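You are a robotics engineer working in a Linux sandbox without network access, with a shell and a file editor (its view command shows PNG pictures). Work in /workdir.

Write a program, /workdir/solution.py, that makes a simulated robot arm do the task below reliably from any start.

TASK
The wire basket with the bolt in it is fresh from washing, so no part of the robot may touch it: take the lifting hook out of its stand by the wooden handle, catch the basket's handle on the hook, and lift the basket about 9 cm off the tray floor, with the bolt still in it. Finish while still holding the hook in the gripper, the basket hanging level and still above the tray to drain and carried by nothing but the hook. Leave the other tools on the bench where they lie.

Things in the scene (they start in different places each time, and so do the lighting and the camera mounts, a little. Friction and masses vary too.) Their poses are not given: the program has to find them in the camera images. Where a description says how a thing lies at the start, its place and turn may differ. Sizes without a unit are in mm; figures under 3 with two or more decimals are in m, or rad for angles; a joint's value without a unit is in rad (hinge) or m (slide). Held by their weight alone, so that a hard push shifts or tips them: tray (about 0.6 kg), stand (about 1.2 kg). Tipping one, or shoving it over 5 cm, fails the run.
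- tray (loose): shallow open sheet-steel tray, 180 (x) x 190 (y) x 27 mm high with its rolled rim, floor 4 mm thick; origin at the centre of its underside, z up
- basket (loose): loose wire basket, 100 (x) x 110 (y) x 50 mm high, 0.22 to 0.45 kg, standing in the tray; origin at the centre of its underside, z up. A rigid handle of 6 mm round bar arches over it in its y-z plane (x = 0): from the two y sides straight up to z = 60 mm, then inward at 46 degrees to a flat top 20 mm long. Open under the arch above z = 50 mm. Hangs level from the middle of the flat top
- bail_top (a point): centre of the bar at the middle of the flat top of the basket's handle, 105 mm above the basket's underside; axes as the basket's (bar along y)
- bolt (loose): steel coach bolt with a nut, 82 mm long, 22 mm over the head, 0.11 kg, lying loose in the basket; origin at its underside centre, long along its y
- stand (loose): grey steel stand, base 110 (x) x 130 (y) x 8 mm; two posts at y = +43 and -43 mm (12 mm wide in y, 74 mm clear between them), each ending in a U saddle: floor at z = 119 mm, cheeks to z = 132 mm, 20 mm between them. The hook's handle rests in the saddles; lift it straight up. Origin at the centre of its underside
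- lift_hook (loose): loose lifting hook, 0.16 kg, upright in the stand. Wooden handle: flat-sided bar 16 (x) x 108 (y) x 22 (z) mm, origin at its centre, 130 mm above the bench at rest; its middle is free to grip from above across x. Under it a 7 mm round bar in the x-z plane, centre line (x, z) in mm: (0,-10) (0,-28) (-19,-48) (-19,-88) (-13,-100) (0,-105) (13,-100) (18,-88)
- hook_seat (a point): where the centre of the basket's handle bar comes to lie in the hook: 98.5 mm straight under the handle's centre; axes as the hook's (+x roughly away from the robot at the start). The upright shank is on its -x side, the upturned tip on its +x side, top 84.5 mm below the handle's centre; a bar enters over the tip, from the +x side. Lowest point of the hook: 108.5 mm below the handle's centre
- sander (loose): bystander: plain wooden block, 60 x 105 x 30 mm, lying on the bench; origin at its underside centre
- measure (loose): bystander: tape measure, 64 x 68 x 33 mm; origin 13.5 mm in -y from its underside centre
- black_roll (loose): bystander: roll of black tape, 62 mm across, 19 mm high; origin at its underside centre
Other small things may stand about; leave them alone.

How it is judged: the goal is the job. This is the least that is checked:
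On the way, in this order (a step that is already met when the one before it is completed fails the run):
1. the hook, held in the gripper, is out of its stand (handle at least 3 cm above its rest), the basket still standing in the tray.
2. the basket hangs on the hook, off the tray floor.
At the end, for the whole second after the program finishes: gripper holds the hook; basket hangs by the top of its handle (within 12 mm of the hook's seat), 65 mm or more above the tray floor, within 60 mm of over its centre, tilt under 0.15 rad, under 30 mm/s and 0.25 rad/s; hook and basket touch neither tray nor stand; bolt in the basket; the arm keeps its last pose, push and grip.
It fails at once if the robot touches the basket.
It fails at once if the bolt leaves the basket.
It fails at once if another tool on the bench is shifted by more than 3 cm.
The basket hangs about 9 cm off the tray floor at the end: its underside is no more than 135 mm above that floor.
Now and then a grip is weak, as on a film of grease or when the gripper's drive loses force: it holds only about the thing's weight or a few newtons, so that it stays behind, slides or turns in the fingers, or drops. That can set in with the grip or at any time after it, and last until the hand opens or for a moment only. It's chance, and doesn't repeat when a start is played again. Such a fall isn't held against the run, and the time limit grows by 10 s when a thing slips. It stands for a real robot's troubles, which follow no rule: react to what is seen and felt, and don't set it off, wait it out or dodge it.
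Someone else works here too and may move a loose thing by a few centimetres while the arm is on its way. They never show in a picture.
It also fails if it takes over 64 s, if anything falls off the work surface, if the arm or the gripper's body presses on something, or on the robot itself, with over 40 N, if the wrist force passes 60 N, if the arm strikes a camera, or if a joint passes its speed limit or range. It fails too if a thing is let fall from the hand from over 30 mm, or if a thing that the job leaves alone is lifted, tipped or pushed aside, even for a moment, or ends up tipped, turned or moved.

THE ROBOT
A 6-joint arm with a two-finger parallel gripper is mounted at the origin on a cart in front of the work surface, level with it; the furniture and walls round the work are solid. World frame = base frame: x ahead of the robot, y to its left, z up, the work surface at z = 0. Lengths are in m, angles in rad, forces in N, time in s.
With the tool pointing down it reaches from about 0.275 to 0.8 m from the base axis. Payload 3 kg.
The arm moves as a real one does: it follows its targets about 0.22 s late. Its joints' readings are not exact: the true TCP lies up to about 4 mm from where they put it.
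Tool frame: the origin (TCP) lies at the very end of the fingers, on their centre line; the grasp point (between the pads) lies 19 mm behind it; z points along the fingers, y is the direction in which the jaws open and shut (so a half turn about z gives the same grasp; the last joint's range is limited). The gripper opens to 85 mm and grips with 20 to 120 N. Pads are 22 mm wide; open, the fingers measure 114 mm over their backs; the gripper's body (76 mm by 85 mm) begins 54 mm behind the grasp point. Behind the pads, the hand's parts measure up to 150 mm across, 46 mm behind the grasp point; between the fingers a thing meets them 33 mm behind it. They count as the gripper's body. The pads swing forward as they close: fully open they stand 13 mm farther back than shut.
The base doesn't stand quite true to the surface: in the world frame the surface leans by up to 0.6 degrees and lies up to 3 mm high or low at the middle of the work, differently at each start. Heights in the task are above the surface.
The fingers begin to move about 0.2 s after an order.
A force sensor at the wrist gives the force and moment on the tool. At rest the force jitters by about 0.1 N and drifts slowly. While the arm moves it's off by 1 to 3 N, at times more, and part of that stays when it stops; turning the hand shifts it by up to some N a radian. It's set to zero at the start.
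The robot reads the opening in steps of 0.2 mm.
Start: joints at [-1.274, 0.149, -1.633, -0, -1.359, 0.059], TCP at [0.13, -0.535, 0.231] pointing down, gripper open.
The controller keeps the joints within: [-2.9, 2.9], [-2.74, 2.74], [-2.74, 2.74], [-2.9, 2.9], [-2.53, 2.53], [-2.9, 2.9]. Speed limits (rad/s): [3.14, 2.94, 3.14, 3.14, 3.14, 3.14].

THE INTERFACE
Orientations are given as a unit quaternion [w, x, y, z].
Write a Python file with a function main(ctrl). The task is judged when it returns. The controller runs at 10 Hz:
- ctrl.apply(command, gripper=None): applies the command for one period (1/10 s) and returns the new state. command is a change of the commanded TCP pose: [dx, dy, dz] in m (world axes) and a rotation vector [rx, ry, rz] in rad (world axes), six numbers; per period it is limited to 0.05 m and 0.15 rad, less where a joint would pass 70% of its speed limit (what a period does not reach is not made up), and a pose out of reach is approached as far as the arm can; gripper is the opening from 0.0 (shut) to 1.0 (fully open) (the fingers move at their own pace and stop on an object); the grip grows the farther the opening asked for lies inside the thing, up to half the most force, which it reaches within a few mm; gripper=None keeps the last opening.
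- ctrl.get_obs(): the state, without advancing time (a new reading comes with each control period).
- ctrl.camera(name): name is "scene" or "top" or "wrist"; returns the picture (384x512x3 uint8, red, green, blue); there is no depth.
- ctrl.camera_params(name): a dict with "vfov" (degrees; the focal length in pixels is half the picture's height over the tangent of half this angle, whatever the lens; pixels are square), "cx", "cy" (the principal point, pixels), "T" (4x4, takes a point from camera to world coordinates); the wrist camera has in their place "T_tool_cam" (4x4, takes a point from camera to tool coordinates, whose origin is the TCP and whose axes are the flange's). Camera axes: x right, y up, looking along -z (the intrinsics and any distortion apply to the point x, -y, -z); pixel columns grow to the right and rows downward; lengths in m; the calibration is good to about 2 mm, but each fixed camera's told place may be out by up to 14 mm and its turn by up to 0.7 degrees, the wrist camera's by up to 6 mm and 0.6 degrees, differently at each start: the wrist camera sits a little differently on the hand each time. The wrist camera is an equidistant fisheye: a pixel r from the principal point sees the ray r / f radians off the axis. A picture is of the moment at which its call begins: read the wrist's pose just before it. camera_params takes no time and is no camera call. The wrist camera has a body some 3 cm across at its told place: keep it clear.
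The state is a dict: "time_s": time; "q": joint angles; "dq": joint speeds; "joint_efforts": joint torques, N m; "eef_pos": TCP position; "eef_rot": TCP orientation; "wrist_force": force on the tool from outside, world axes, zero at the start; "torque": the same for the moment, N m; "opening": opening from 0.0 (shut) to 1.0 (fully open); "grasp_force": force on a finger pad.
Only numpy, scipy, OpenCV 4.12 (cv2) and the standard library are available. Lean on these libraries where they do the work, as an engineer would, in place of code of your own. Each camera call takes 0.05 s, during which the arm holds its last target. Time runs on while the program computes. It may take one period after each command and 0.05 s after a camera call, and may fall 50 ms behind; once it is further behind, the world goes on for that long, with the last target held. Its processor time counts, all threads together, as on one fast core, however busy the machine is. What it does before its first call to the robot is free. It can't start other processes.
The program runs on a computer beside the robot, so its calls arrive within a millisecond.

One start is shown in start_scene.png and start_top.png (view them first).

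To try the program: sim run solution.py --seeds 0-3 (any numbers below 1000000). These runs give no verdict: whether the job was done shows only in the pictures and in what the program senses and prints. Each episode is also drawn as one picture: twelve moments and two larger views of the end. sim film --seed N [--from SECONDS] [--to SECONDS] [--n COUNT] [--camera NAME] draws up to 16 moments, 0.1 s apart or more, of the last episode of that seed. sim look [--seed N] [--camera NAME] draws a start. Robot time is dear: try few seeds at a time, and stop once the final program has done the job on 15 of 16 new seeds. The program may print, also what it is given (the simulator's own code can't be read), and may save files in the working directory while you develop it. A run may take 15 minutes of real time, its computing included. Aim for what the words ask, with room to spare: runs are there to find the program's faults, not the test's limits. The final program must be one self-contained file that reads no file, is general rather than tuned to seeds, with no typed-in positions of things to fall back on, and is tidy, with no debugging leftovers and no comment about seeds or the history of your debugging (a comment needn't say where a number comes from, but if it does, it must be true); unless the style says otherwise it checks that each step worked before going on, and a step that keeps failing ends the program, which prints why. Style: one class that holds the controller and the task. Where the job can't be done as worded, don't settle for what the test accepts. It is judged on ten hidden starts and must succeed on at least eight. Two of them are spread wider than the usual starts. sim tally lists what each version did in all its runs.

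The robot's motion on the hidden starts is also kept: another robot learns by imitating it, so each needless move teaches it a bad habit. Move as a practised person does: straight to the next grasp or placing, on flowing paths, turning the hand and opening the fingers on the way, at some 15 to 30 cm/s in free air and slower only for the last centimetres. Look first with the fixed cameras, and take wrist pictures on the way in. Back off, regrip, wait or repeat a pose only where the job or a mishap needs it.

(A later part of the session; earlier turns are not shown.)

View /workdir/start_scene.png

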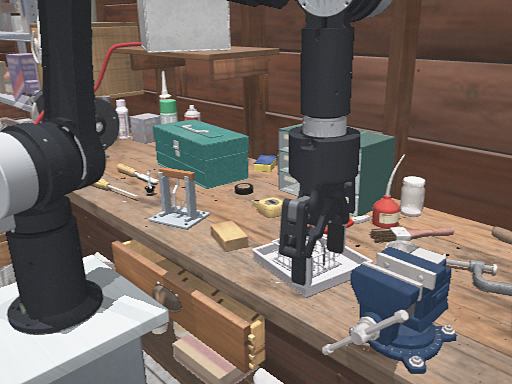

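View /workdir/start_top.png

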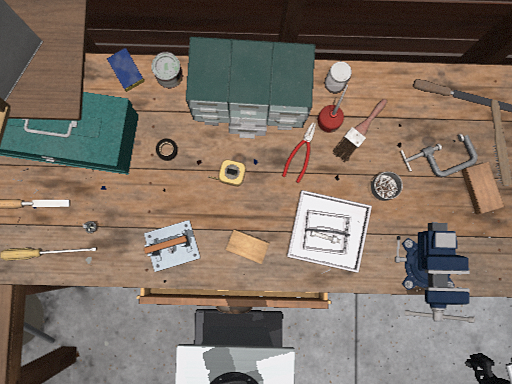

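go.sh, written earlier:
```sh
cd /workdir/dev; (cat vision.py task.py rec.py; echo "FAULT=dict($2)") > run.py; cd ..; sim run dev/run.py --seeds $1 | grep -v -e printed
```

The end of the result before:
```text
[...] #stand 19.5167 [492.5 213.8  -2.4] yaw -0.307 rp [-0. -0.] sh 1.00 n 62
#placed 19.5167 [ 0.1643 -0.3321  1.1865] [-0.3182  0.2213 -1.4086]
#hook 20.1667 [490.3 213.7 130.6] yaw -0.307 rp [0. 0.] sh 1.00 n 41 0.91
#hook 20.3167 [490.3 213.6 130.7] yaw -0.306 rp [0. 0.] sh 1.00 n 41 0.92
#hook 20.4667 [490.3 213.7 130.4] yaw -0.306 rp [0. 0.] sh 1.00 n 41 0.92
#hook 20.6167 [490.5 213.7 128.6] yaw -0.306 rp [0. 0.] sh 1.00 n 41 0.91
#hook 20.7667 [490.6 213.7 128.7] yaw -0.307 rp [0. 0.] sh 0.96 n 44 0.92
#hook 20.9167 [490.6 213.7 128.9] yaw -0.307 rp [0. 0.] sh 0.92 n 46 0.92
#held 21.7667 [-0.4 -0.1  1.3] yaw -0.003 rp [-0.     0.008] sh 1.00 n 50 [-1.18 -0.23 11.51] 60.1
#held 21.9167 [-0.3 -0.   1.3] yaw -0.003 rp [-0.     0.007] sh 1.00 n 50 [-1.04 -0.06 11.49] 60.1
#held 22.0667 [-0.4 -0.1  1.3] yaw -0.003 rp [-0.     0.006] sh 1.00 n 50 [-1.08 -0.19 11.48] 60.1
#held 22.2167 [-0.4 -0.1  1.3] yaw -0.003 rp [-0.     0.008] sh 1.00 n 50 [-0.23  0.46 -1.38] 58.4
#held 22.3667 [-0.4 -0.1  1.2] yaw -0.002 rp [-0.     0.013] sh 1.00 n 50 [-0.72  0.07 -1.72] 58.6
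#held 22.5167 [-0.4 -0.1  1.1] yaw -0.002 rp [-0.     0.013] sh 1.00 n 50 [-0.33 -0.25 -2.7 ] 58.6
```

```bash
cd /workdir/dev; python3 -c "
import cv2,numpy as np
a=cv2.imread('../pics/film_22_12.png');b=cv2.imread('../pics/film_23_12.png')
z=lambda i:cv2.resize(i,(480,560),interpolation=cv2.INTER_CUBIC)
g=lambda i:(255*(i/255)**.6).astype(np.uint8)
cv2.imwrite('../m.png',g(np.vstack([np.hstack([z(a[450:590,395:515]),z(a[450:590,670:790]),z(a[450:590,950:1070])]),np.hstack([z(a[810:1040,190:390]),z(b[810:1040,190:390]),z(a[225:365,950:1070])])])))"
grep -e '#held' ../data/r4405.txt | awk '$2>22.5 && $2<26.5 || $2=="poor"' | cut -c1-85
sh go.sh 15 "flip=1,open=18,at=0.5"; f=$(ls -t ../data/*.txt|head -1); grep -v '#   w' $f | cut -c1-125 | head -70
```

View /workdir/m.png

```text
#held 22.5167 [-0.4 -0.1  1.1] yaw -0.002 rp [-0.     0.013] sh 1.00 n 50 [-0.33 -0.2
#held 22.6667 [-0.4 -0.1  1.2] yaw -0.002 rp [-0.     0.011] sh 1.00 n 49 [-0.39  1.3
#held 22.8167 [-0.4 -0.1  1. ] yaw -0.003 rp [-0.     0.007] sh 1.00 n 49 [ 0.35 -0.1
#held 22.9667 [-0.4  0.   0.4] yaw -0.003 rp [ 0.    -0.006] sh 1.00 n 50 [ 0.8   0.0
#held 23.1167 [-0.4  0.1  0.4] yaw -0.003 rp [ 0.    -0.003] sh 1.00 n 50 [-0.68  1.5
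#held 23.2667 [-0.4  0.   0.7] yaw -0.003 rp [ 0. -0.] sh 1.00 n 50 [0.24 2.61 0.12] 
#held 23.4167 [-0.4  0.1  0.6] yaw -0.003 rp [ 0.    -0.004] sh 1.00 n 50 [-0.7   2.3
#held 23.5667 [-0.3  0.1  0.7] yaw -0.004 rp [ 0.    -0.001] sh 0.96 n 48 [ 1.19  1.9
#held 23.7167 [-0.3  0.1  0.1] yaw -0.004 rp [ 0.    -0.014] sh 0.98 n 50 [ 0.   -0.7
#held 23.8667 [-0.3  0.   0.3] yaw -0.003 rp [ 0.    -0.003] sh 0.98 n 48 [-0.27  1.3
#held 24.0167 [-0.4  0.   0.8] yaw -0.001 rp [ 0.    -0.002] sh 1.00 n 50 [-1.34  0.5
#held 24.1667 [-0.3  0.1  0.3] yaw -0.003 rp [ 0.    -0.006] sh 0.94 n 46 [-0.69  1.0
#held 24.3167 [-0.4 -0.   0.5] yaw -0.001 rp [-0.     0.008] sh 1.00 n 50 [-1.74 -0.7
#held 24.4667 [-0.4  0.   0.6] yaw -0.002 rp [-0.     0.002] sh 1.00 n 49 [ 0.18  1.3
#held 24.6167 [-0.4  0.1  0.4] yaw -0.001 rp [ 0.    -0.003] sh 0.96 n 48 [-0.55  0.0
#held 24.7667 [-0.4  0.   0. ] yaw -0.002 rp [ 0.    -0.013] sh 0.98 n 50 [-0.25  1.6
#held 24.9167 [-0.4  0.1  0.6] yaw -0.001 rp [ 0.    -0.004] sh 0.98 n 50 [-0.58  1.1
#held 25.0667 [-0.3  0.   0.6] yaw -0.004 rp [-0.     0.005] sh 1.00 n 49 [-1.91 -1.2
#held 25.2167 [-0.3  0.1  0.1] yaw -0.003 rp [ 0.    -0.007] sh 1.00 n 50 [-0.91  0.2
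#held 25.3667 [-0.3  0.1  0.4] yaw -0.004 rp [ 0. -0.] sh 1.00 n 51 [ 0.29 -0.39 -1.7
#held 25.5167 [-0.3  0.1  0.2] yaw -0.004 rp [ 0.    -0.003] sh 1.00 n 50 [-1.49 -0.2
#held 25.6667 [-0.3  0.1  0.6] yaw -0.004 rp [-0.     0.005] sh 1.00 n 49 [-0.65  1.4
#held 25.8167 [-0.3  0.1  0.2] yaw -0.003 rp [-0.     0.003] sh 1.00 n 49 [-0.89  0.1
#held 25.9667 [-0.4  0.1  0.2] yaw -0.003 rp [ 0.    -0.003] sh 1.00 n 50 [-0.67  0.3
#held 26.1167 [-0.3  0.1  0.3] yaw -0.003 rp [ 0.    -0.005] sh 1.00 n 50 [ 0.46 -0.1
#held 26.2667 [-0.3  0.1  0.6] yaw -0.004 rp [ 0.    -0.001] sh 1.00 n 50 [-1.12  0.9
#held 26.4167 [-0.3  0.1  0.3] yaw -0.003 rp [ 0.    -0.005] sh 1.00 n 50 [-0.83  0.5
seed 15: ran (18.85 s, 0.25 s of it while the program computed)
  peaks (forces smoothed over 0.04 s; joint_speed as a share of its limit): {'wrist_N': 21.48, 'joint_speed': 0.26}
    /workdir/data/r8507 5.5 s: the grip has lost its force
    17.4 s: the basket hangs on the hook
seed 15 drawn, picture: /workdir/pics/film_24_15.png
1 run
#top [ 0.435 -0.255  0.13 ] [ 0.4471  0.1578 -0.0009] [0.4595 0.1591 0.0031] -0.24610651417596355
#q6 2.209104063130164
#hook 2.7833 [ 439.  -248.4  136.8] yaw -0.101 rp [-0.  0.] sh 0.86 n 18 0.94
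#hook 2.9333 [ 439.3 -248.2  130.6] yaw -0.102 rp [0. 0.] sh 1.00 n 30 0.95
#hook 3.0833 [ 439.3 -247.4  126.5] yaw -0.105 rp [0.001 0.   ] sh 1.00 n 38 0.92
#hook 3.2333 [ 438.1 -247.5  127.5] yaw -0.107 rp [0. 0.] sh 1.00 n 49 0.89
#hook 3.3833 [ 436.9 -248.4  131. ] yaw -0.110 rp [0.001 0.   ] sh 0.93 n 52 0.85
#hook 3.5333 [ 435.9 -248.5  131.4] yaw -0.109 rp [0.001 0.   ] sh 1.00 n 56 0.81
#hook 3.6833 [ 435.1 -248.8  134.1] yaw -0.109 rp [-0. -0.] sh 0.98 n 47 0.88
#hook 3.8333 [ 434.1 -250.1  131.9] yaw -0.119 rp [-0. -0.] sh 0.83 n 40 0.92
#hook 3.9833 [ 433.3 -250.6  133.1] yaw -0.113 rp [-0.001 -0.   ] sh 1.00 n 56 0.93
#hook 4.1333 [ 432.4 -250.7  133.5] yaw -0.119 rp [-0.002 -0.   ] sh 1.00 n 56 0.94
#hook 4.2833 [ 432.2 -250.7  133.9] yaw -0.122 rp [-0.002 -0.   ] sh 1.00 n 56 0.93
#hook 4.4333 [ 431.9 -250.9  131.4] yaw -0.120 rp [-0. -0.] sh 0.98 n 48 0.95
#held 5.3833 [-4.   0.3  2.4] yaw -0.013 rp [ 0.    -0.003] sh 1.00 n 68 [-0.21  3.67 21.38] 58.6
#held 5.5333 [-3.9  0.3  2.4] yaw -0.013 rp [ 0.    -0.004] sh 0.99 n 67 [ 0.21 -0.38  1.37] 0.0
5.5 s: the grip has lost its force
#held 5.6833 [-3.3  0.2  2.8] yaw 0.000 rp [-0.    -0.005] sh 1.00 n 68 [-0.19 -0.53  0.25] 0.0
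#stand 5.6833 [ 430.8 -250.6    5.3] yaw -0.118 rp [-0.  0.] sh 1.00 n 70
#held 5.8333 [-3.2 -0.   2. ] yaw 0.001 rp [0.    0.002] sh 1.00 n 69 [-0.38 -0.13  0.19] 0.2
#stand 5.8333 [ 430.6 -250.5    5.3] yaw -0.118 rp [-0. -0.] sh 1.00 n 70
#held 5.9833 [-2.4 -0.1  2.4] yaw -0.000 rp [-0.     0.002] sh 1.00 n 68 [ 2.21 -0.02 -0.  ] 1.3
#stand 5.9833 [ 430.8 -250.6    5.3] yaw -0.118 rp [-0.  0.] sh 1.00 n 70
#held 6.1333 [-2.4 -0.1  2.4] yaw -0.000 rp [-0.     0.004] sh 1.00 n 68 [ 2.24  0.03 -0.05] 1.3
#stand 6.1333 [ 430.8 -250.6    5.3] yaw -0.118 rp [-0.  0.] sh 1.00 n 70
#held 6.2833 [-2.4 -0.   2.8] yaw -0.000 rp [ 0.    -0.001] sh 1.00 n 68 [ 2.32 -0.71 -1.58] 1.2
#stand 6.2833 [ 430.8 -250.6    5.3] yaw -0.118 rp [-0.  0.] sh 1.00 n 70
#placed 6.2833 [ 0.3477 -0.5994 -1.0791] [ 2.3208 -0.713  -1.5829]
#hook 6.9333 [ 429.6 -250.9  134. ] yaw -0.117 rp [-0. -0.] sh 1.00 n 39 0.91
#hook 7.0833 [ 429.4 -250.9  134. ] yaw -0.117 rp [-0.  0.] sh 1.00 n 39 0.92
#hook 7.2333 [ 429.4 -250.8  134.1] yaw -0.118 rp [-0. -0.] sh 1.00 n 39 0.92
#hook 7.3833 [ 429.7 -250.9  135.1] yaw -0.117 rp [-0. -0.] sh 1.00 n 39 0.92
#hook 7.5333 [ 429.5 -251.1  134.7] yaw -0.119 rp [-0. -0.] sh 1.00 n 44 0.92
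#hook 7.6833 [ 429.2 -251.2  133.6] yaw -0.120 rp [-0.  0.] sh 1.00 n 49 0.93
#hook 7.8333 [ 429.1 -251.3  132.7] yaw -0.120 rp [-0.  0.] sh 1.00 n 52 0.92
#hook 7.9833 [ 429.1 -251.4  132.6] yaw -0.119 rp [-0. -0.] sh 1.00 n 52 0.92
#hook 8.1333 [ 429.4 -251.5  131.4] yaw -0.119 rp [-0. -0.] sh 1.00 n 52 0.93
#held 8.9833 [-4.   0.4  2.7] yaw -0.014 rp [ 0.    -0.006] sh 0.99 n 68 [ 2.06  2.6  17.51] 59.4
#held 9.1333 [-4.   0.4  2.8] yaw -0.014 rp [ 0.    -0.005] sh 1.00 n 69 [ 2.09  2.63 17.52] 59.4
#held 9.2833 [-4.   0.4  2.9] yaw -0.014 rp [ 0.    -0.013] sh 1.00 n 69 [ 2.94  2.16 16.96] 59.4
#held 9.4333 [-4.   0.4  2.7] yaw -0.014 rp [ 0.    -0.007] sh 0.99 n 68 [ 2.17 -0.34 -2.52] 58.5
#held 9.5833 [-4.   0.3  2.6] yaw -0.014 rp [ 0.    -0.012] sh 1.00 n 68 [-1.38 -1.11 -1.97] 58.5
#held 9.7333 [-4.   0.3  2.4] yaw -0.014 rp [ 0.    -0.008] sh 1.00 n 68 [-0.36 -0.36 -1.58] 58.5
#held 9.8833 [-4.   0.2  1.7] yaw -0.013 rp [ 0.    -0.002] sh 0.97 n 68 [ 0.42 -0.44 -1.69] 58.5
#held 10.0333 [-4.   0.2  2.1] yaw -0.014 rp [ 0.    -0.007] sh 1.00 n 69 [ 1.16 -0.29 -1.5 ] 58.5
#held 10.1833 [-4.   0.1  1.9] yaw -0.013 rp [ 0.    -0.003] sh 0.99 n 69 [-0.85 -1.68 -1.32] 58.5
#held 10.3333 [-4.   0.1  1.9] yaw -0.014 rp [ 0.    -0.003] sh 0.99 n 69 [-0.56 -0.88 -1.32] 58.5
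#held 10.4833 [-4.   0.2  1.9] yaw -0.014 rp [ 0.    -0.001] sh 0.96 n 67 [-1.27 -1.43 -1.59] 58.5
#held 10.6333 [-4.   0.1  2. ] yaw -0.014 rp [ 0.    -0.004] sh 0.99 n 69 [-0.73  0.48 -1.51] 58.5
#held 10.7833 [-4.   0.2  2.2] yaw -0.014 rp [ 0.    -0.006] sh 0.99 n 69 [-0.34 -0.64 -1.53] 58.5
#held 10.9333 [-4.   0.2  1.8] yaw -0.014 rp [ 0.    -0.002] sh 0.99 n 69 [-0.35 -1.53 -2.36] 58.5
#held 11.0833 [-4.1 -0.2  0.2] yaw -0.012 rp [-0.     0.003] sh 0.96 n 67 [-1.43  0.27 -1.46] 58.5
#held 11.2333 [-4.1  0.1  1.3] yaw -0.013 rp [-0.     0.003] sh 0.97 n 68 [-0.11  0.55 -0.03] 58.5
#held 11.3833 [-4.1 -0.1  0.7] yaw -0.013 rp [ 0.    -0.006] sh 0.94 n 66 [ 0.67 -2.08 -2.39] 58.5
#held 11.5333 [-4.1 -0.   1. ] yaw -0.013 rp [ 0.    -0.003] sh 0.93 n 65 [ 0.48 -0.11 -0.41] 58.5
#held 11.6833 [-4.1 -0.3  0.3] yaw -0.013 rp [ 0.    -0.002] sh 0.83 n 58 [-0.11 -1.72 -0.8 ] 58.5
#held 11.8333 [-4.2 -0.1  0.2] yaw -0.013 rp [ 0.    -0.003] sh 0.96 n 67 [-0.14 -0.04 -0.15] 58.5
#held 11.9833 [-4.1  0.   1.3] yaw -0.013 rp [ 0. -0.] sh 1.00 n 70 [-1.8   0.41 -0.68] 58.4
#held 12.1333 [-4.1  0.1  1.9] yaw -0.014 rp [-0.     0.003] sh 1.00 n 70 [-0.72 -0.17 -1.78] 58.5
#held 12.2833 [-4.   0.   1.5] yaw -0.014 rp [ 0.    -0.003] sh 0.99 n 69 [-0.57  0.13 -1.44] 58.5
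#held 12.4333 [-4.1 -0.1  0.6] yaw -0.014 rp [-0.     0.016] sh 1.00 n 70 [-0.3  -0.02 -0.99] 58.5
#held 12.5833 [-4.1 -0.1  0.8] yaw -0.014 rp [-0.     0.009] sh 0.97 n 68 [-0.5  -0.32 -0.76] 58.5
#held 12.7333 [-4.   0.   1.4] yaw -0.013 rp [ 0.    -0.004] sh 0.99 n 69 [0.81 0.48 0.14] 58.5
#held 12.8833 [-4.   0.   1.3] yaw -0.014 rp [-0.     0.004] sh 0.99 n 69 [-0.38 -0.17 -2.17] 58.5
#held 13.0333 [-4.   0.1  1.9] yaw -0.014 rp [ 0.    -0.006] sh 0.99 n 69 [ 0.12 -0.65 -0.89] 58.5
#held 13.1833 [-4.   0.   1.3] yaw -0.013 rp [ 0. -0.] sh 0.99 n 69 [-0.16 -0.53 -1.08] 58.5
#held 13.3333 [-4.1 -0.   1.1] yaw -0.013 rp [ 0.    -0.001] sh 0.99 n 69 [-0.55 -0.78 -1.64] 58.5
#held 13.4833 [-0.   0.  -0.2] yaw 0.000 rp [0.    0.002] sh 0.99 n 69 [-0.2   0.28 -1.51] 58.5
#held 13.6333 [-0.  0.  0.] yaw -0.000 rp [-0.     0.001] sh 0.99 n 69 [-1.35 -0.34 -1.74] 58.5
#held 13.7833 [-0.   0.  -0.1] yaw -0.001 rp [-0.     0.003] sh 0.99 n 69 [-0.31 -0.57 -1.4 ] 58.5
```

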